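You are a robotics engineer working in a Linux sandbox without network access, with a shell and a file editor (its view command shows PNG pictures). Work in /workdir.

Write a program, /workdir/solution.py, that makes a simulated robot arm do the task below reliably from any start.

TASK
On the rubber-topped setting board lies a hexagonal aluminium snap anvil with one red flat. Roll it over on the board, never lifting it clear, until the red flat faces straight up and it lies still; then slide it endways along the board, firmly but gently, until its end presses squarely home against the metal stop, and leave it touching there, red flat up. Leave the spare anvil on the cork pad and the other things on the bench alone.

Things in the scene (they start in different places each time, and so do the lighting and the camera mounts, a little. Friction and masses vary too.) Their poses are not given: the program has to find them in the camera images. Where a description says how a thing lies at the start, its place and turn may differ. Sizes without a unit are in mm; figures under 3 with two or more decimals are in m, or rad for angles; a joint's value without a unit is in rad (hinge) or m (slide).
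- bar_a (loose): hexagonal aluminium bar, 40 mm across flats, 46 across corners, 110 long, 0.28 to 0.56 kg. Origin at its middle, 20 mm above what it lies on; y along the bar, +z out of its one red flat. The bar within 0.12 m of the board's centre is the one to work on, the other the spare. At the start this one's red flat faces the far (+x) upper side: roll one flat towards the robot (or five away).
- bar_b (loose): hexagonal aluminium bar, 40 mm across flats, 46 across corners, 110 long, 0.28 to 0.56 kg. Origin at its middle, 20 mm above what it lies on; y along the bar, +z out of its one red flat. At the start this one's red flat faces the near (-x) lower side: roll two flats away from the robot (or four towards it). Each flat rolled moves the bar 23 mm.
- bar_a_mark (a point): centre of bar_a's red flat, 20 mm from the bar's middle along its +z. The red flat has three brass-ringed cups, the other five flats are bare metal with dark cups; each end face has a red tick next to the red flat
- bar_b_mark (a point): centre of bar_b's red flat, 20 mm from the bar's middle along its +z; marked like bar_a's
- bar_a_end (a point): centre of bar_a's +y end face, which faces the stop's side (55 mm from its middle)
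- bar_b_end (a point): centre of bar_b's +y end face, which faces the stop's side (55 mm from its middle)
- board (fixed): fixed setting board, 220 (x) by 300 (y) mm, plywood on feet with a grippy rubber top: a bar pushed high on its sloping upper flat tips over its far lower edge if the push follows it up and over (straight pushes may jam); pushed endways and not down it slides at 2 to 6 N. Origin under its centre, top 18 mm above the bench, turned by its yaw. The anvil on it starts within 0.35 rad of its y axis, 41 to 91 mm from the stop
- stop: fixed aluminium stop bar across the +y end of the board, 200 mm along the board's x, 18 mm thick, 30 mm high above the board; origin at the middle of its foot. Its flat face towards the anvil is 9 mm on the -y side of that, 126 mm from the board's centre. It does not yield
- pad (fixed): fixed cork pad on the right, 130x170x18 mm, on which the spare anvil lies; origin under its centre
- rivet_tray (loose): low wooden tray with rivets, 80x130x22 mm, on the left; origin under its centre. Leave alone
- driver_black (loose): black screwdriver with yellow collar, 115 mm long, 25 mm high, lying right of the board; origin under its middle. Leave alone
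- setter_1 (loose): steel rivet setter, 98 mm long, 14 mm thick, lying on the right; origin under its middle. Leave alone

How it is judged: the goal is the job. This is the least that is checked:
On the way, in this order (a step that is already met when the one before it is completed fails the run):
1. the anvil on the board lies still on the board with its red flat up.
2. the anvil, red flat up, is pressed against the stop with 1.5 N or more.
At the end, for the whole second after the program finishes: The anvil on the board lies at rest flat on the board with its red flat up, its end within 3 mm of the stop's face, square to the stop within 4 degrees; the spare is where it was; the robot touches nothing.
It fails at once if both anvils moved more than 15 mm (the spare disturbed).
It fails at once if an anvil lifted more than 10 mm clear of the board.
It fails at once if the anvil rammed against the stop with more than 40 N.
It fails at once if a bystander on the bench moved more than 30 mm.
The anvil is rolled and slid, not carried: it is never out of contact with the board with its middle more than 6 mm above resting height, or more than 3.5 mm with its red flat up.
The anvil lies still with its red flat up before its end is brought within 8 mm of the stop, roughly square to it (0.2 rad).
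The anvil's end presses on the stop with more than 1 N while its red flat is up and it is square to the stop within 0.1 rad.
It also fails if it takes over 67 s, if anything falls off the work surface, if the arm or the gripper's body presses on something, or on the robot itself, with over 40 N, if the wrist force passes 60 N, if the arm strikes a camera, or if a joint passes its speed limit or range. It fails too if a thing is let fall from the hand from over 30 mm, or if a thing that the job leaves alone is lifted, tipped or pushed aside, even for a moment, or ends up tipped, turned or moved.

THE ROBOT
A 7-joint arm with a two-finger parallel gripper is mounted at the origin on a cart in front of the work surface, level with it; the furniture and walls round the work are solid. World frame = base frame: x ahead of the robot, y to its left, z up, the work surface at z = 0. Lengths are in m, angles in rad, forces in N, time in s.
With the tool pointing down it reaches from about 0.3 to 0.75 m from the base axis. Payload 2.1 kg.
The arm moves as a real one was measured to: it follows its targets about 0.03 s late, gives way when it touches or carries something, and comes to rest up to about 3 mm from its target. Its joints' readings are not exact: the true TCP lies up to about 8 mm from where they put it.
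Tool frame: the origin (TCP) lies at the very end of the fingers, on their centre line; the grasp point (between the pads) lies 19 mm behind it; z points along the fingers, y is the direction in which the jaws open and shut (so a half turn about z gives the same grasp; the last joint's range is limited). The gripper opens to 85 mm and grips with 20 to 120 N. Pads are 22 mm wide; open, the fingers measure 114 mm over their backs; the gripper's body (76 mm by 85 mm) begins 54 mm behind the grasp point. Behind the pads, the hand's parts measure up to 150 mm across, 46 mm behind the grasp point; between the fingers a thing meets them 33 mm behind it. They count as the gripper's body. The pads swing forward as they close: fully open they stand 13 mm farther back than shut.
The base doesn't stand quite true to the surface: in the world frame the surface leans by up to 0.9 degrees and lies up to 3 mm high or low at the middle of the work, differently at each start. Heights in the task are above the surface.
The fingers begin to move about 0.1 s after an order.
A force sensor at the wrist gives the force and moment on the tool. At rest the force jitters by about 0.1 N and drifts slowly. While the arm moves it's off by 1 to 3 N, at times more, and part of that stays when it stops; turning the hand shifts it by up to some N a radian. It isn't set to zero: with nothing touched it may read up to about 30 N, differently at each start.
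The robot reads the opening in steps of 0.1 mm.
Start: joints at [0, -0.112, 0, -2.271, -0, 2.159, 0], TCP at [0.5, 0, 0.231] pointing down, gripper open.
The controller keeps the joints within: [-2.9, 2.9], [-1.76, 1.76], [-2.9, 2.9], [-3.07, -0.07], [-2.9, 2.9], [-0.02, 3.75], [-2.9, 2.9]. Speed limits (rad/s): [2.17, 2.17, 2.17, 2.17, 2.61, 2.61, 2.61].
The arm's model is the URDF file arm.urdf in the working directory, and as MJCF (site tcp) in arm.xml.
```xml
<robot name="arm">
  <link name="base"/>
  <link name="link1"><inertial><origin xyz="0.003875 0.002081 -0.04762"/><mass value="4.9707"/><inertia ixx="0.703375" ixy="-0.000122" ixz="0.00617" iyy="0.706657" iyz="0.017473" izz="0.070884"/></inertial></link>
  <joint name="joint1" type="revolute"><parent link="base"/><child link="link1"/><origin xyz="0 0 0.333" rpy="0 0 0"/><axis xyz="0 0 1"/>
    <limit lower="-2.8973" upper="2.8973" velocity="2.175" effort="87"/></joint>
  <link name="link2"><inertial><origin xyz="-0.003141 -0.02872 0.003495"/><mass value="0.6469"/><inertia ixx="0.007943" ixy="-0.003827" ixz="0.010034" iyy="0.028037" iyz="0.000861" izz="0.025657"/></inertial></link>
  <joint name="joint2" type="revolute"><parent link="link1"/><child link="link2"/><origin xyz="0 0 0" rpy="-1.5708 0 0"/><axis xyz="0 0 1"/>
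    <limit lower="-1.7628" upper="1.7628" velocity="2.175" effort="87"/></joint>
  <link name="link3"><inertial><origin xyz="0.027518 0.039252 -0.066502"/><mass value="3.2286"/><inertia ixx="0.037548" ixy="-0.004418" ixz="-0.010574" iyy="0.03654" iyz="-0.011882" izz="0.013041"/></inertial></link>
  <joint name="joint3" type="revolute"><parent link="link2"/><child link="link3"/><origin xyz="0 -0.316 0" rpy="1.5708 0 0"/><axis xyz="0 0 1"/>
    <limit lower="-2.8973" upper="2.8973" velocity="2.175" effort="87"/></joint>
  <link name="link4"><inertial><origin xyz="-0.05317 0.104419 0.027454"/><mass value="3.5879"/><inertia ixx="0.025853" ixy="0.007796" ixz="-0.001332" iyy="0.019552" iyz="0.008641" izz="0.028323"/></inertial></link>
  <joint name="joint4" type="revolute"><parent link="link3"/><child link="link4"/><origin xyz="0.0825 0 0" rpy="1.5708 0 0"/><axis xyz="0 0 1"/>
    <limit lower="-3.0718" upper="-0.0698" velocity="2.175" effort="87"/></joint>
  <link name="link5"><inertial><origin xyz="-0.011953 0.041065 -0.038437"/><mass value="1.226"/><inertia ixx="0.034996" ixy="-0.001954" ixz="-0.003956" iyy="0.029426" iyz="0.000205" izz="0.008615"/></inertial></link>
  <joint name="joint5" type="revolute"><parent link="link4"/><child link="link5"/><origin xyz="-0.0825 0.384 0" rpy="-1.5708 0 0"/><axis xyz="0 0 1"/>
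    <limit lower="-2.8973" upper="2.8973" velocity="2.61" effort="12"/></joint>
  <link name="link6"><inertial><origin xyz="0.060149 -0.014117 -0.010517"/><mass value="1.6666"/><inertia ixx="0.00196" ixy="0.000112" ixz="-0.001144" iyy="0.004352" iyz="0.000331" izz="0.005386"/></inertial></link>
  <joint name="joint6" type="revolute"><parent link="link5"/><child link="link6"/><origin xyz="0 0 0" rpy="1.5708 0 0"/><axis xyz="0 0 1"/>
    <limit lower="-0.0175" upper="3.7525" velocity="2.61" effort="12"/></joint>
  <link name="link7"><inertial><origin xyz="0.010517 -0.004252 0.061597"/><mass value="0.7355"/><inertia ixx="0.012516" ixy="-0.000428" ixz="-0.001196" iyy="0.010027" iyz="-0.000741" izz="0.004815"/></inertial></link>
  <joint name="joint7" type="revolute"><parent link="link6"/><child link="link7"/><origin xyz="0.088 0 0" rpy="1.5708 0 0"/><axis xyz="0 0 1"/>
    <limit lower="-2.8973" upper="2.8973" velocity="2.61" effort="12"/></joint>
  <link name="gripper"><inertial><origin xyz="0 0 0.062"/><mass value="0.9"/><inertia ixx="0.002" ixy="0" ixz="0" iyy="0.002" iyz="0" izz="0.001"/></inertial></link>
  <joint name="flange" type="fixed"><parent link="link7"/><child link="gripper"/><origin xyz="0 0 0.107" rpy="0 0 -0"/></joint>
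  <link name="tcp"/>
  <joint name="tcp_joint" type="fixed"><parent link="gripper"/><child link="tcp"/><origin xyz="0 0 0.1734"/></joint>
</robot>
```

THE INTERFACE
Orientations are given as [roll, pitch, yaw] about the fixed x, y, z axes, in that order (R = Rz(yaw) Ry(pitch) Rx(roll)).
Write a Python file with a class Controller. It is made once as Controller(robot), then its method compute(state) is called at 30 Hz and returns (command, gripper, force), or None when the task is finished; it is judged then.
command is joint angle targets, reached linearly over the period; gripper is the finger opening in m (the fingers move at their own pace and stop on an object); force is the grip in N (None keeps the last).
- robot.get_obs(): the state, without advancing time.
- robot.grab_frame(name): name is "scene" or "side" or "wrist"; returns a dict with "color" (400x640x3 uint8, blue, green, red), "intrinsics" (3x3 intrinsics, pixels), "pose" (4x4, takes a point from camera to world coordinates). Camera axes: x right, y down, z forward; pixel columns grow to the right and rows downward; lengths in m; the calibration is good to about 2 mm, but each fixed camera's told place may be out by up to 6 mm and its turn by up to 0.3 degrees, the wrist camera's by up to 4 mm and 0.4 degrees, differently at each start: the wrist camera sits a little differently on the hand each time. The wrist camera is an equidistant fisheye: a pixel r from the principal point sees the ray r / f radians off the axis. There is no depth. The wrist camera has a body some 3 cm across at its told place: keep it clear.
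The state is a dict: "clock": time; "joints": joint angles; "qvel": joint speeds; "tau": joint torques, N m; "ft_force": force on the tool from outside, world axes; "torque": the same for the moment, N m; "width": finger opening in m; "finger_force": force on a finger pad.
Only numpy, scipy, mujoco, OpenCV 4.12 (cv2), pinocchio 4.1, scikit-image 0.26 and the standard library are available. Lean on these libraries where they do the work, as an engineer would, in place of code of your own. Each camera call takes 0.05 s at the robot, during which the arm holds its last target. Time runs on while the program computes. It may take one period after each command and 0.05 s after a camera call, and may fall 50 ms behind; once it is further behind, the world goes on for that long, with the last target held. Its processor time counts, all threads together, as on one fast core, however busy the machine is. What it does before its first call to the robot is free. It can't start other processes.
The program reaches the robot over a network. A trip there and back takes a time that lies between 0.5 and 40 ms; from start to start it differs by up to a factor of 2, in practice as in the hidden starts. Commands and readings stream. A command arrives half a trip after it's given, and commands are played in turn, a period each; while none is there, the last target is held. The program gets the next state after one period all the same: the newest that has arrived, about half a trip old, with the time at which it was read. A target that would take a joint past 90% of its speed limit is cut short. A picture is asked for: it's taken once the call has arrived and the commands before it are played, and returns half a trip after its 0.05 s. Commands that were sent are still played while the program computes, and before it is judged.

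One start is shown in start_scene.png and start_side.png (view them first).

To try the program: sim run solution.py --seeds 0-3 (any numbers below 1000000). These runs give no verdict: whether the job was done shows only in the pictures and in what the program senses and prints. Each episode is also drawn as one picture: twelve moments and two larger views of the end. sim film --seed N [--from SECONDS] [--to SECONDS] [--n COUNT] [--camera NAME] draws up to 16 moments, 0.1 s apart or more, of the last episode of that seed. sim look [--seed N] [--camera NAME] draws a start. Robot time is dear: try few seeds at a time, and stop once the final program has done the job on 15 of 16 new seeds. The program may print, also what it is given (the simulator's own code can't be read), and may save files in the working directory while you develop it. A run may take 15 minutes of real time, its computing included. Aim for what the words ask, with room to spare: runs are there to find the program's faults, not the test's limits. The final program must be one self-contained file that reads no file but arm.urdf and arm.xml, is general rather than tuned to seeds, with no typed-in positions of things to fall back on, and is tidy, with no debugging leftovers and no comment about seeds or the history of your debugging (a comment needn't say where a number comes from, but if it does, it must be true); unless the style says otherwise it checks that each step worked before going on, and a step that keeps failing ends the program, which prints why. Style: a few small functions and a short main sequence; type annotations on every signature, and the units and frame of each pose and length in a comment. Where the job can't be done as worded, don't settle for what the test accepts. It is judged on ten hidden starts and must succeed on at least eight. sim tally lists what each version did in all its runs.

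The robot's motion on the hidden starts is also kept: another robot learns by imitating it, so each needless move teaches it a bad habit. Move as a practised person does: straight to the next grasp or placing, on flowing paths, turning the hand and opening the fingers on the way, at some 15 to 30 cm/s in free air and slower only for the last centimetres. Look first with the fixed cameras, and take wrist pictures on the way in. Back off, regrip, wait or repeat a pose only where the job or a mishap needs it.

View /workdir/start_scene.png

View /workdir/start_side.png

```bash
cd /workdir; ls -la; cat arm.xml; sim --help; nproc; python -V
```

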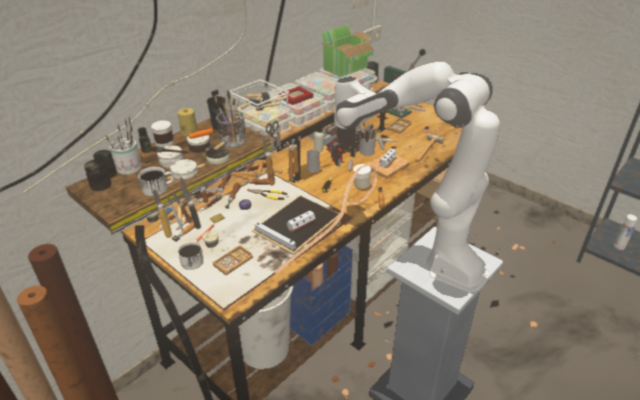

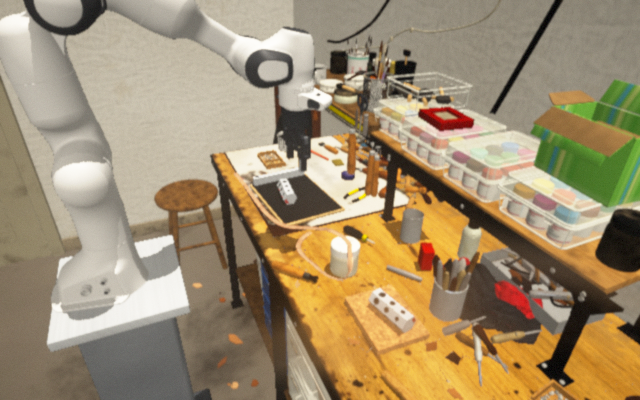

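```text
total 748
drwxr-xr-x  3 agent agent   4096 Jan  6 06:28 .
drwxr-xr-x 23 root  root    4096 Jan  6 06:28 ..
-rw-r--r--  1 agent agent   3563 Jan  1  1970 arm.urdf
-rw-r--r--  1 agent agent   2533 Jan  1  1970 arm.xml
drwxr-xr-x  2 agent agent   4096 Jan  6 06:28 pics
-rw-r--r--  1 agent agent 312879 Jan  1  1970 start_scene.png
-rw-r--r--  1 agent agent 427367 Jan  1  1970 start_side.png
<mujoco model="arm">
  <compiler angle="radian" eulerseq="XYZ"/>
  <worldbody>
    <body name="link1" pos="0 0 0.333" euler="0 0 0">
      <joint name="joint1" axis="0 0 1" range="-2.8973 2.8973" armature="0.123"/>
      <inertial pos="0.003875 0.002081 -0.04762" mass="4.9707" fullinertia="0.703375 0.706657 0.070884 -0.000122 0.00617 0.017473"/>
      <body name="link2" pos="0 0 0" euler="-1.5708 0 0">
        <joint name="joint2" axis="0 0 1" range="-1.7628 1.7628" armature="0.0255"/>
        <inertial pos="-0.003141 -0.02872 0.003495" mass="0.6469" fullinertia="0.007943 0.028037 0.025657 -0.003827 0.010034 0.000861"/>
        <body name="link3" pos="0 -0.316 0" euler="1.5708 0 0">
          <joint name="joint3" axis="0 0 1" range="-2.8973 2.8973" armature="0.111"/>
          <inertial pos="0.027518 0.039252 -0.066502" mass="3.2286" fullinertia="0.037548 0.03654 0.013041 -0.004418 -0.010574 -0.011882"/>
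          <body name="link4" pos="0.0825 0 0" euler="1.5708 0 0">
            <joint name="joint4" axis="0 0 1" range="-3.0718 -0.0698" armature="0.152"/>
            <inertial pos="-0.05317 0.104419 0.027454" mass="3.5879" fullinertia="0.025853 0.019552 0.028323 0.007796 -0.001332 0.008641"/>
            <body name="link5" pos="-0.0825 0.384 0" euler="-1.5708 0 0">
              <joint name="joint5" axis="0 0 1" range="-2.8973 2.8973" armature="0.0913"/>
              <inertial pos="-0.011953 0.041065 -0.038437" mass="1.226" fullinertia="0.034996 0.029426 0.008615 -0.001954 -0.003956 0.000205"/>
              <body name="link6" pos="0 0 0" euler="1.5708 0 0">
                <joint name="joint6" axis="0 0 1" range="-0.0175 3.7525" armature="0.111"/>
                <inertial pos="0.060149 -0.014117 -0.010517" mass="1.6666" fullinertia="0.00196 0.004352 0.005386 0.000112 -0.001144 0.000331"/>
                <body name="link7" pos="0.088 0 0" euler="1.5708 0 0">
                  <joint name="joint7" axis="0 0 1" range="-2.8973 2.8973" armature="0.0353"/>
                  <inertial pos="0.010517 -0.004252 0.061597" mass="0.7355" fullinertia="0.012516 0.010027 0.004815 -0.000428 -0.001196 -0.000741"/>
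                  <body name="gripper" pos="0 0 0.107" euler="0 0 -0">
                    <inertial pos="0 0 0.062" mass="0.9" diaginertia="0.002 0.002 0.001"/>
                    <site name="tcp" pos="0 0 0.1734"/>
                  </body>
                </body>
              </body>
            </body>
          </body>
        </body>
      </body>
    </body>
  </worldbody>
</mujoco>usage: sim [-h] {run,look,film,tally} ...

positional arguments:
  {run,look,film,tally}

options:
  -h, --help            show this help message and exit
4
Python 3.13.15
```

```bash
cd /workdir; sim run --help; sim look --help; sim film --help; sim tally; ls pics; sim look --seed 0 --camera wrist
```

```text
usage: sim run [-h] [--seeds SEEDS] [--film] program

positional arguments:
  program

options:
  -h, --help     show this help message and exit
  --seeds SEEDS
  --film
usage: sim look [-h] [--seed SEED] [--camera CAMERA]

options:
  -h, --help       show this help message and exit
  --seed SEED
  --camera CAMERA
usage: sim film [-h] [--seed SEED] [--from START] [--to STOP] [--n N]
                [--camera CAMERA]

options:
  -h, --help       show this help message and exit
  --seed SEED
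  --from START
  --to STOP
  --n N
  --camera CAMERA
no runs yet
picture: /workdir/pics/look_1.png
```

View /workdir/pics/look_1.png

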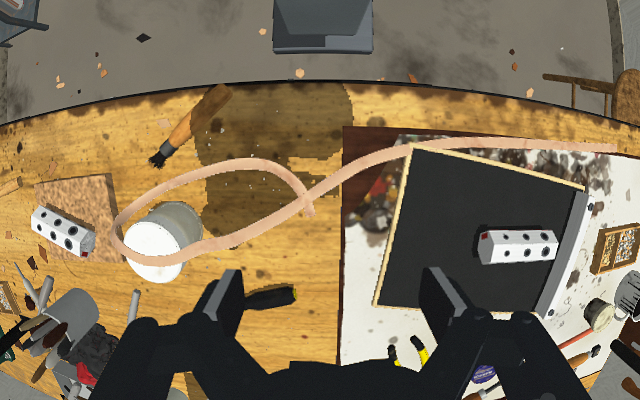

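```bash
cd /workdir; mkdir -p data; cat > probe.py <<'E'
import pickle, numpy as np, glob
class Controller:
    def __init__(s, robot):
        s.r=robot
    def compute(s, st):
        d={n:s.r.grab_frame(n) for n in ("scene","side","wrist")}
        d['st']=st
        k=len(glob.glob('data/start_*.pkl'))
        pickle.dump(d,open(f'data/start_{k}.pkl','wb'))
        np.set_printoptions(precision=4,suppress=True)
        if k==0:
            print(st)
            for n in ("scene","side","wrist"): print(n,d[n]['intrinsics'],d[n]['pose'], d[n].keys())
        return None
E
sim run probe.py --seeds 0-7; ls data pics
```

```text
seed 0: ran (1.5 s)
  peaks (forces smoothed over 0.04 s; joint_speed as a share of its limit): {'wrist_N': 0.05, 'joint_speed': 0.0}
  printed:
    {'clock': 0.0, 'joints': array([-0.    , -0.1124,  0.    , -2.2728, -0.    ,  2.1587,  0.    ]), 'qvel': array([-0.0006, -0.    , -0.0001, -0.    ,  0.0002,  0.0006,  0.0004]), 'tau': array([ -0.2386, -26.3727,  -0.3573,  23.21  ,   0.5779,   2.7231,
            -0.0567]), 'ft_force': array([  4.9293,   9.4017, -15.7433]), 'torque': array([ 0.1768, -0.1388, -0.0287]), 'finger_force': 0.0, 'width': 0.08544500000000001}
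    scene [[511.9327   0.     319.1499]
     [  0.     511.9327 194.6445]
     [  0.       0.       1.    ]] [[-0.7396 -0.3828  0.5536 -0.6095]
     [-0.6725  0.4536 -0.5848  1.2917]
     [-0.0272 -0.8048 -0.5929  1.3016]
     [ 0.      0.      0.      1.    ]] dict_keys(['color', 'intrinsics', 'pose'])
    side [[413.4542   0.     321.5754]
     [  0.     413.4542 202.0603]
     [  0.       0.       1.    ]] [[ 0.9125 -0.2239  0.3425  0.1265]
     [-0.4084 -0.4481  0.7953 -0.9766]
     [-0.0246 -0.8655 -0.5003  0.7191]
     [ 0.      0.      0.      1.    ]] dict_keys(['color', 'intrinsics', 'pose'])
    wrist [[316.4779   0.     319.3826]
     [  0.     316.4779 208.4007]
     [  0.       0.       1.    ]] [[ 0.001   0.9542  0.2992  0.4229]
     [ 1.     -0.0009 -0.0002 -0.0066]
     [ 0.      0.2992 -0.9542  0.3734]
     [ 0.      0.      0.      1.    ]] dict_keys(['color', 'intrinsics', 'pose'])
seed 1: ran (1.48 s)
  peaks (forces smoothed over 0.04 s; joint_speed as a share of its limit): {'wrist_N': 0.03, 'joint_speed': 0.0}
seed 2: ran (1.49 s)
  peaks (forces smoothed over 0.04 s; joint_speed as a share of its limit): {'wrist_N': 0.03, 'joint_speed': 0.0}
seed 3: ran (1.48 s)
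  peaks (forces smoothed over 0.04 s; joint_speed as a share of its limit): {'wrist_N': 0.04, 'joint_speed': 0.0}
seed 4: ran (1.49 s)
  peaks (forces smoothed over 0.04 s; joint_speed as a share of its limit): {'wrist_N': 0.04, 'joint_speed': 0.0}
seed 5: ran (1.48 s)
  peaks (forces smoothed over 0.04 s; joint_speed as a share of its limit): {'wrist_N': 0.04, 'joint_speed': 0.0}
seed 6: ran (1.49 s)
  peaks (forces smoothed over 0.04 s; joint_speed as a share of its limit): {'wrist_N': 0.03, 'joint_speed': 0.0}
seed 7: ran (1.47 s)
  peaks (forces smoothed over 0.04 s; joint_speed as a share of its limit): {'wrist_N': 0.04, 'joint_speed': 0.0}
8 run
data:
start_0.pkl
start_1.pkl
start_2.pkl
start_3.pkl
start_4.pkl
start_5.pkl
start_6.pkl
start_7.pkl

pics:
look_1.png
```

```bash
cd /workdir; cat > v.py <<'E'
import pickle,numpy as np,cv2
np.set_printoptions(precision=4,suppress=True)
D=[pickle.load(open(f'data/start_{k}.pkl','rb')) for k in range(8)]
for n in ("scene","side","wrist"):
    ims=[d[n]['color'] for d in D]
    cv2.imwrite(f'pics/all_{n}.png',np.vstack([np.hstack(ims[i:i+2]) for i in range(0,8,2)]))
    for d in D: print(n,d[n]['pose'][:3,3],d[n]['pose'][:3,2],d[n]['intrinsics'][[0,0,1],[0,2,2]])
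E
python v.py
```

View /workdir/pics/all_wrist.png

View /workdir/pics/all_side.png

View /workdir/pics/all_scene.png

```text
scene [-0.6095  1.2917  1.3016] [ 0.5536 -0.5848 -0.5929] [511.9327 319.1499 194.6445]
scene [-0.5776  1.322   1.3045] [ 0.559  -0.5797 -0.5928] [511.9327 319.1499 194.6445]
scene [-0.618   1.2887  1.306 ] [ 0.5623 -0.5762 -0.5932] [511.9327 319.1499 194.6445]
scene [-0.6242  1.3083  1.2864] [ 0.5729 -0.5807 -0.5785] [511.9327 319.1499 194.6445]
scene [-0.5869  1.3282  1.3228] [ 0.5514 -0.5857 -0.594 ] [511.9327 319.1499 194.6445]
scene [-0.6026  1.3135  1.3052] [ 0.5726 -0.5793 -0.5801] [511.9327 319.1499 194.6445]
scene [-0.578   1.327   1.3319] [ 0.5551 -0.5853 -0.591 ] [511.9327 319.1499 194.6445]
scene [-0.6329  1.2935  1.2932] [ 0.5754 -0.582  -0.5746] [511.9327 319.1499 194.6445]
side [ 0.1265 -0.9766  0.7191] [ 0.3425  0.7953 -0.5003] [413.4542 321.5754 202.0603]
side [ 0.1532 -0.965   0.7544] [ 0.3224  0.7772 -0.5404] [413.4542 321.5754 202.0603]
side [ 0.147  -0.9783  0.7307] [ 0.3352  0.8034 -0.4921] [413.4542 321.5754 202.0603]
side [ 0.115  -0.9763  0.7263] [ 0.3514  0.7872 -0.5068] [413.4542 321.5754 202.0603]
side [ 0.1396 -0.9623  0.7585] [ 0.3443  0.7809 -0.5212] [413.4542 321.5754 202.0603]
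side [ 0.155  -0.9852  0.7198] [ 0.3139  0.8094 -0.4963] [413.4542 321.5754 202.0603]
side [ 0.1372 -0.9776  0.7538] [ 0.3303  0.7914 -0.5144] [413.4542 321.5754 202.0603]
side [ 0.1231 -0.9983  0.7045] [ 0.3404  0.8075 -0.4817] [413.4542 321.5754 202.0603]
wrist [ 0.4229 -0.0066  0.3734] [ 0.2992 -0.0002 -0.9542] [316.4779 319.3826 208.4007]
wrist [ 0.4229 -0.0066  0.3734] [ 0.2992 -0.0002 -0.9542] [316.4779 319.3826 208.4007]
wrist [ 0.4229 -0.0066  0.3734] [ 0.2992 -0.0002 -0.9542] [316.4779 319.3826 208.4007]
wrist [ 0.4229 -0.0066  0.3734] [ 0.2992 -0.0002 -0.9542] [316.4779 319.3826 208.4007]
wrist [ 0.4229 -0.0066  0.3734] [ 0.2992 -0.0002 -0.9542] [316.4779 319.3826 208.4007]
wrist [ 0.4229 -0.0066  0.3734] [ 0.2992 -0.0002 -0.9542] [316.4779 319.3826 208.4007]
wrist [ 0.4229 -0.0066  0.3734] [ 0.2992 -0.0002 -0.9542] [316.4779 319.3826 208.4007]
wrist [ 0.4229 -0.0066  0.3734] [ 0.2992 -0.0002 -0.9542] [316.4779 319.3826 208.4007]
```

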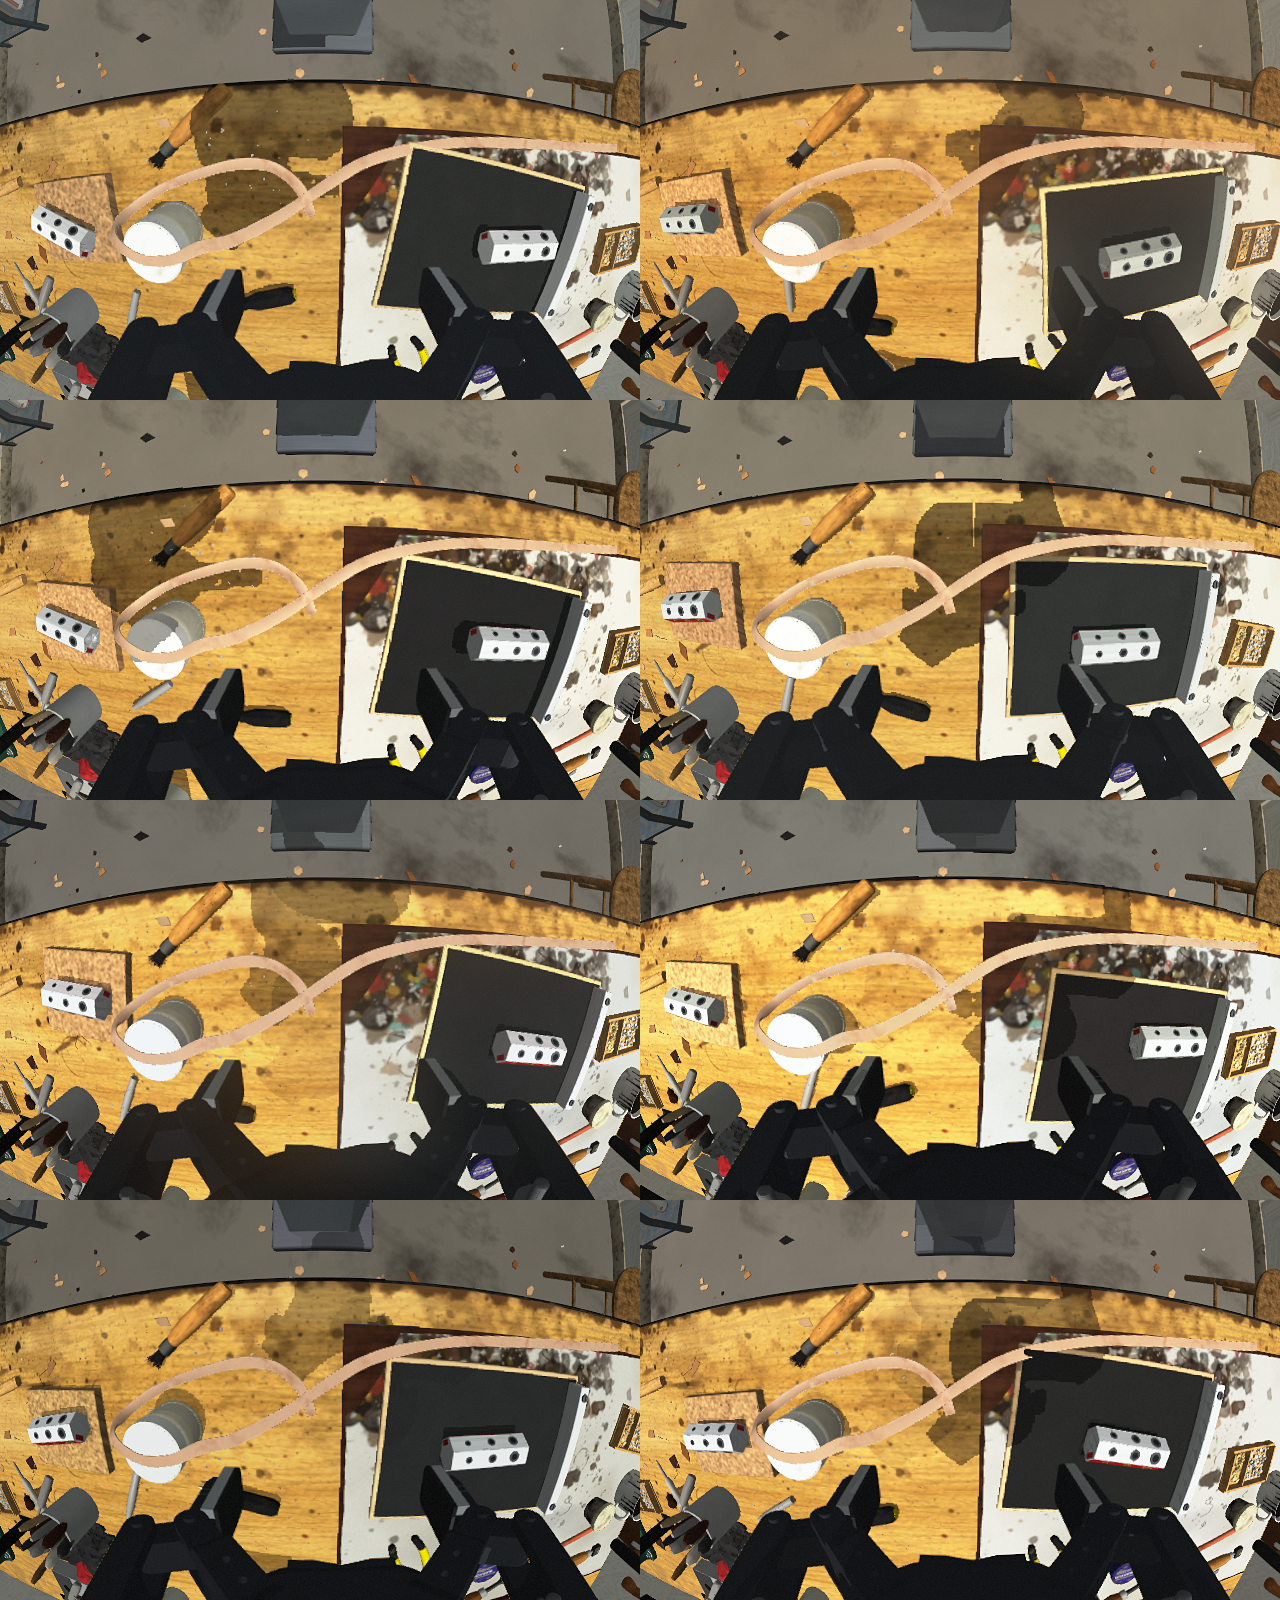

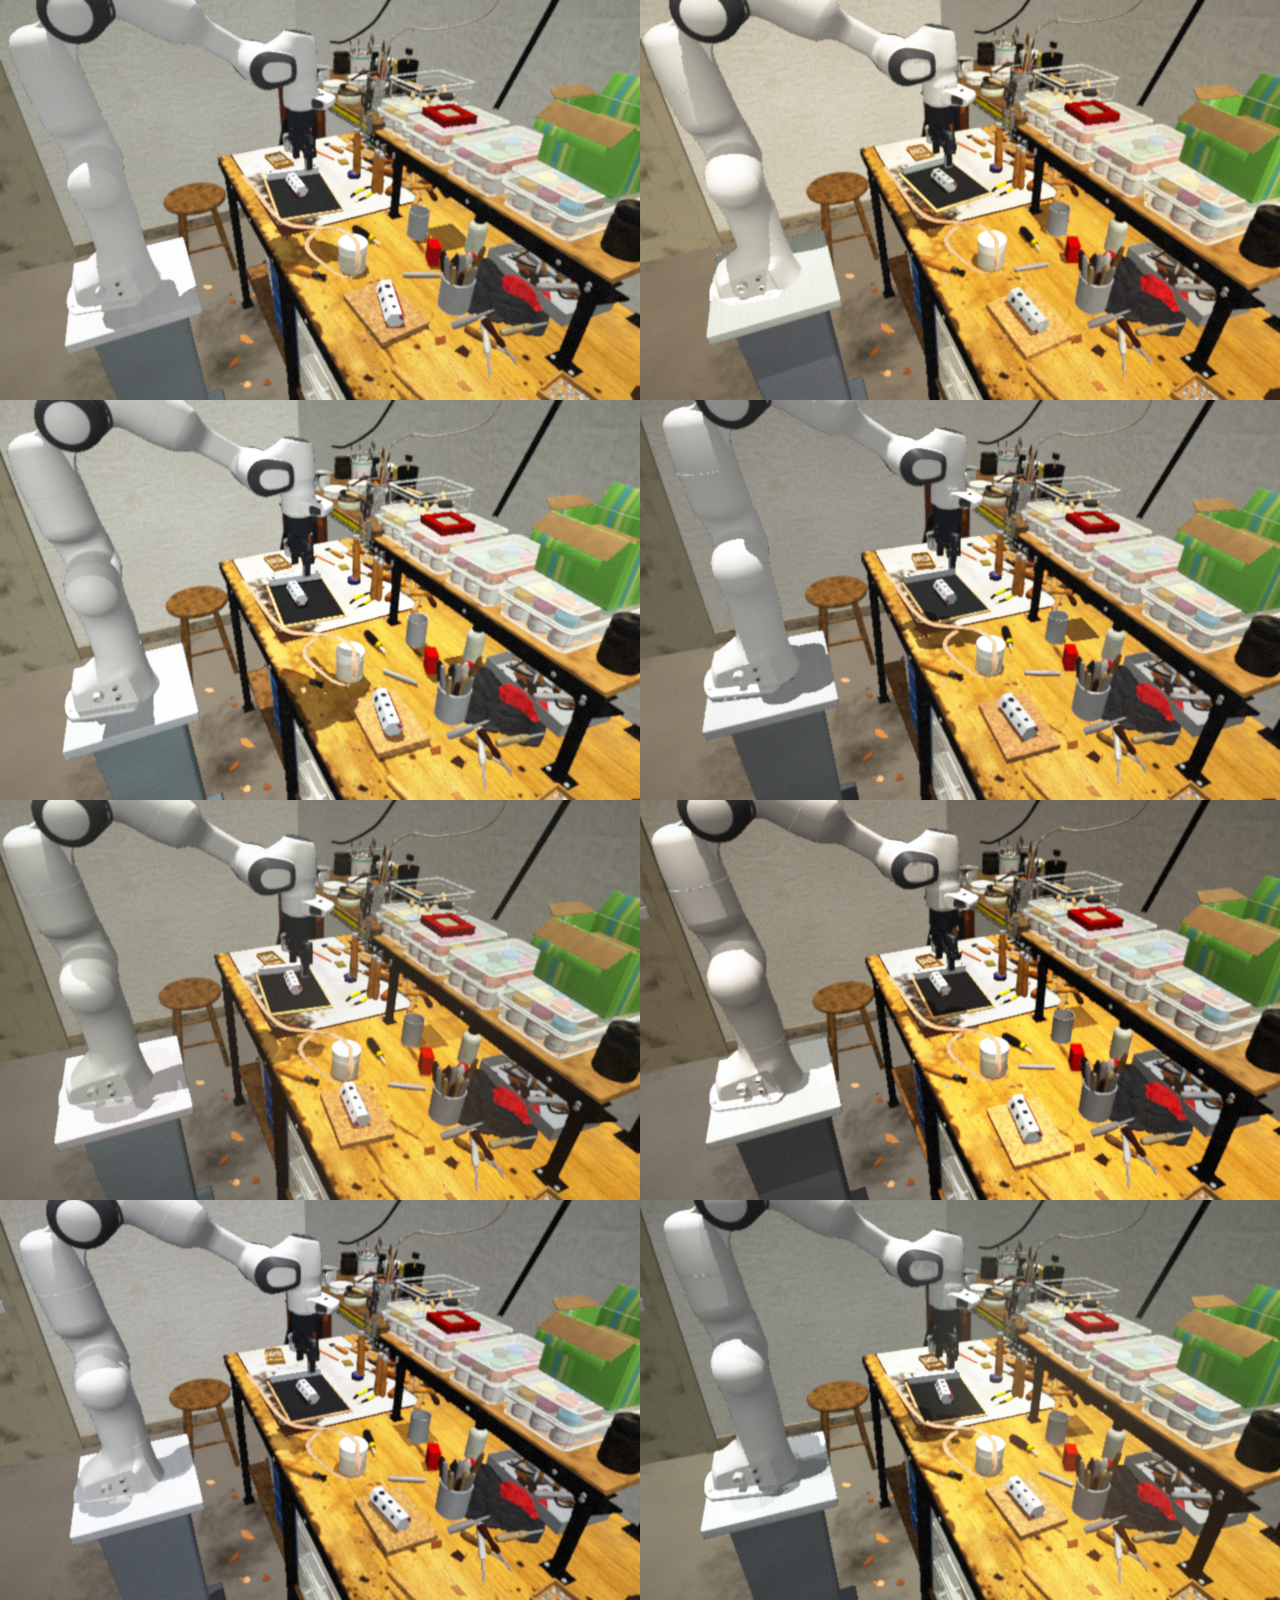

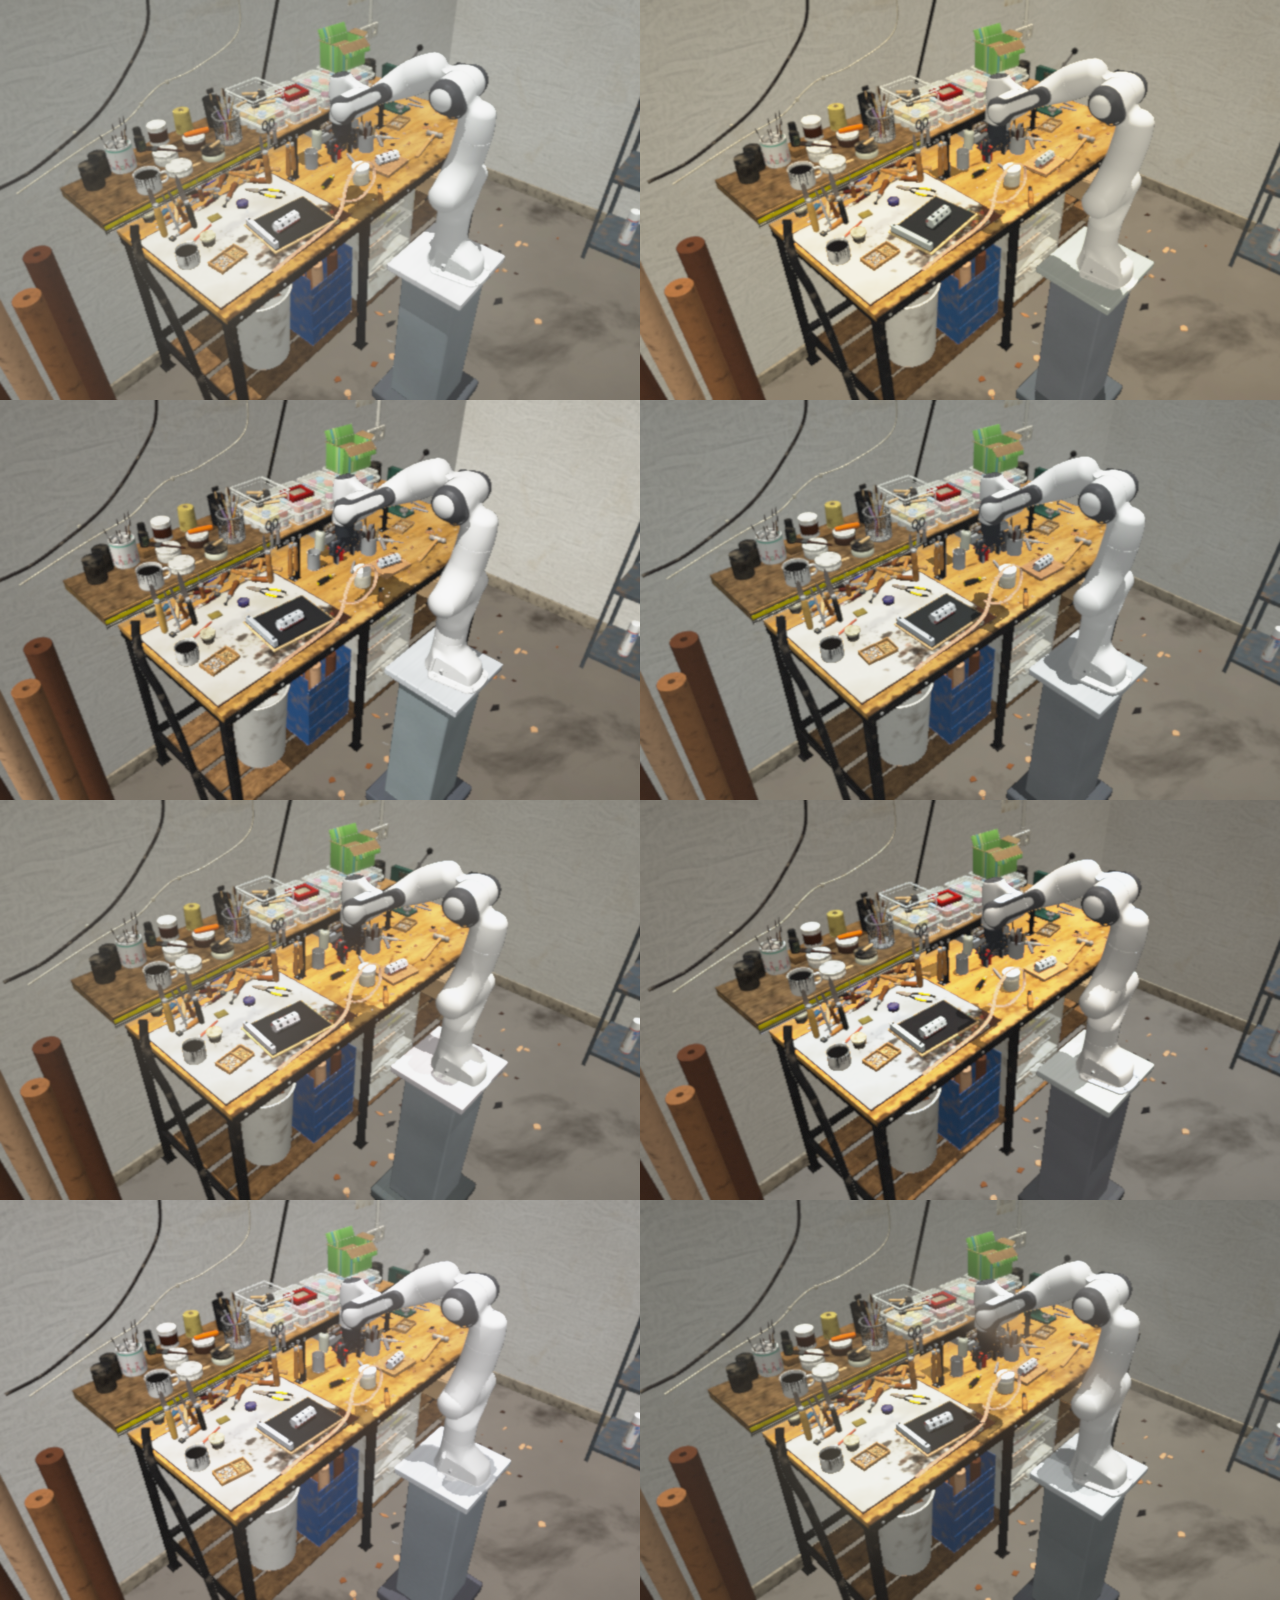

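```bash
cd /workdir; cat > v2.py <<'E'
import pickle,numpy as np,cv2
D=[pickle.load(open(f'data/start_{k}.pkl','rb')) for k in range(8)]
ims=[cv2.resize(d['wrist']['color'][195:295,420:600],None,fx=4,fy=4,interpolation=cv2.INTER_CUBIC) for d in D]
cv2.imwrite('pics/z.png',np.vstack([np.hstack(ims[i:i+2]) for i in range(0,8,2)]))
ims=[cv2.resize(d['side']['color'][150:230,245:355],None,fx=4,fy=4,interpolation=cv2.INTER_CUBIC) for d in D]
ims+=[cv2.resize(d['scene']['color'][180:260,240:350],None,fx=4,fy=4,interpolation=cv2.INTER_CUBIC) for d in D]
cv2.imwrite('pics/z2.png',np.vstack([np.hstack(ims[i:i+4]) for i in range(0,16,4)]))
E
python v2.py
```

View /workdir/pics/z.png

View /workdir/pics/z2.png

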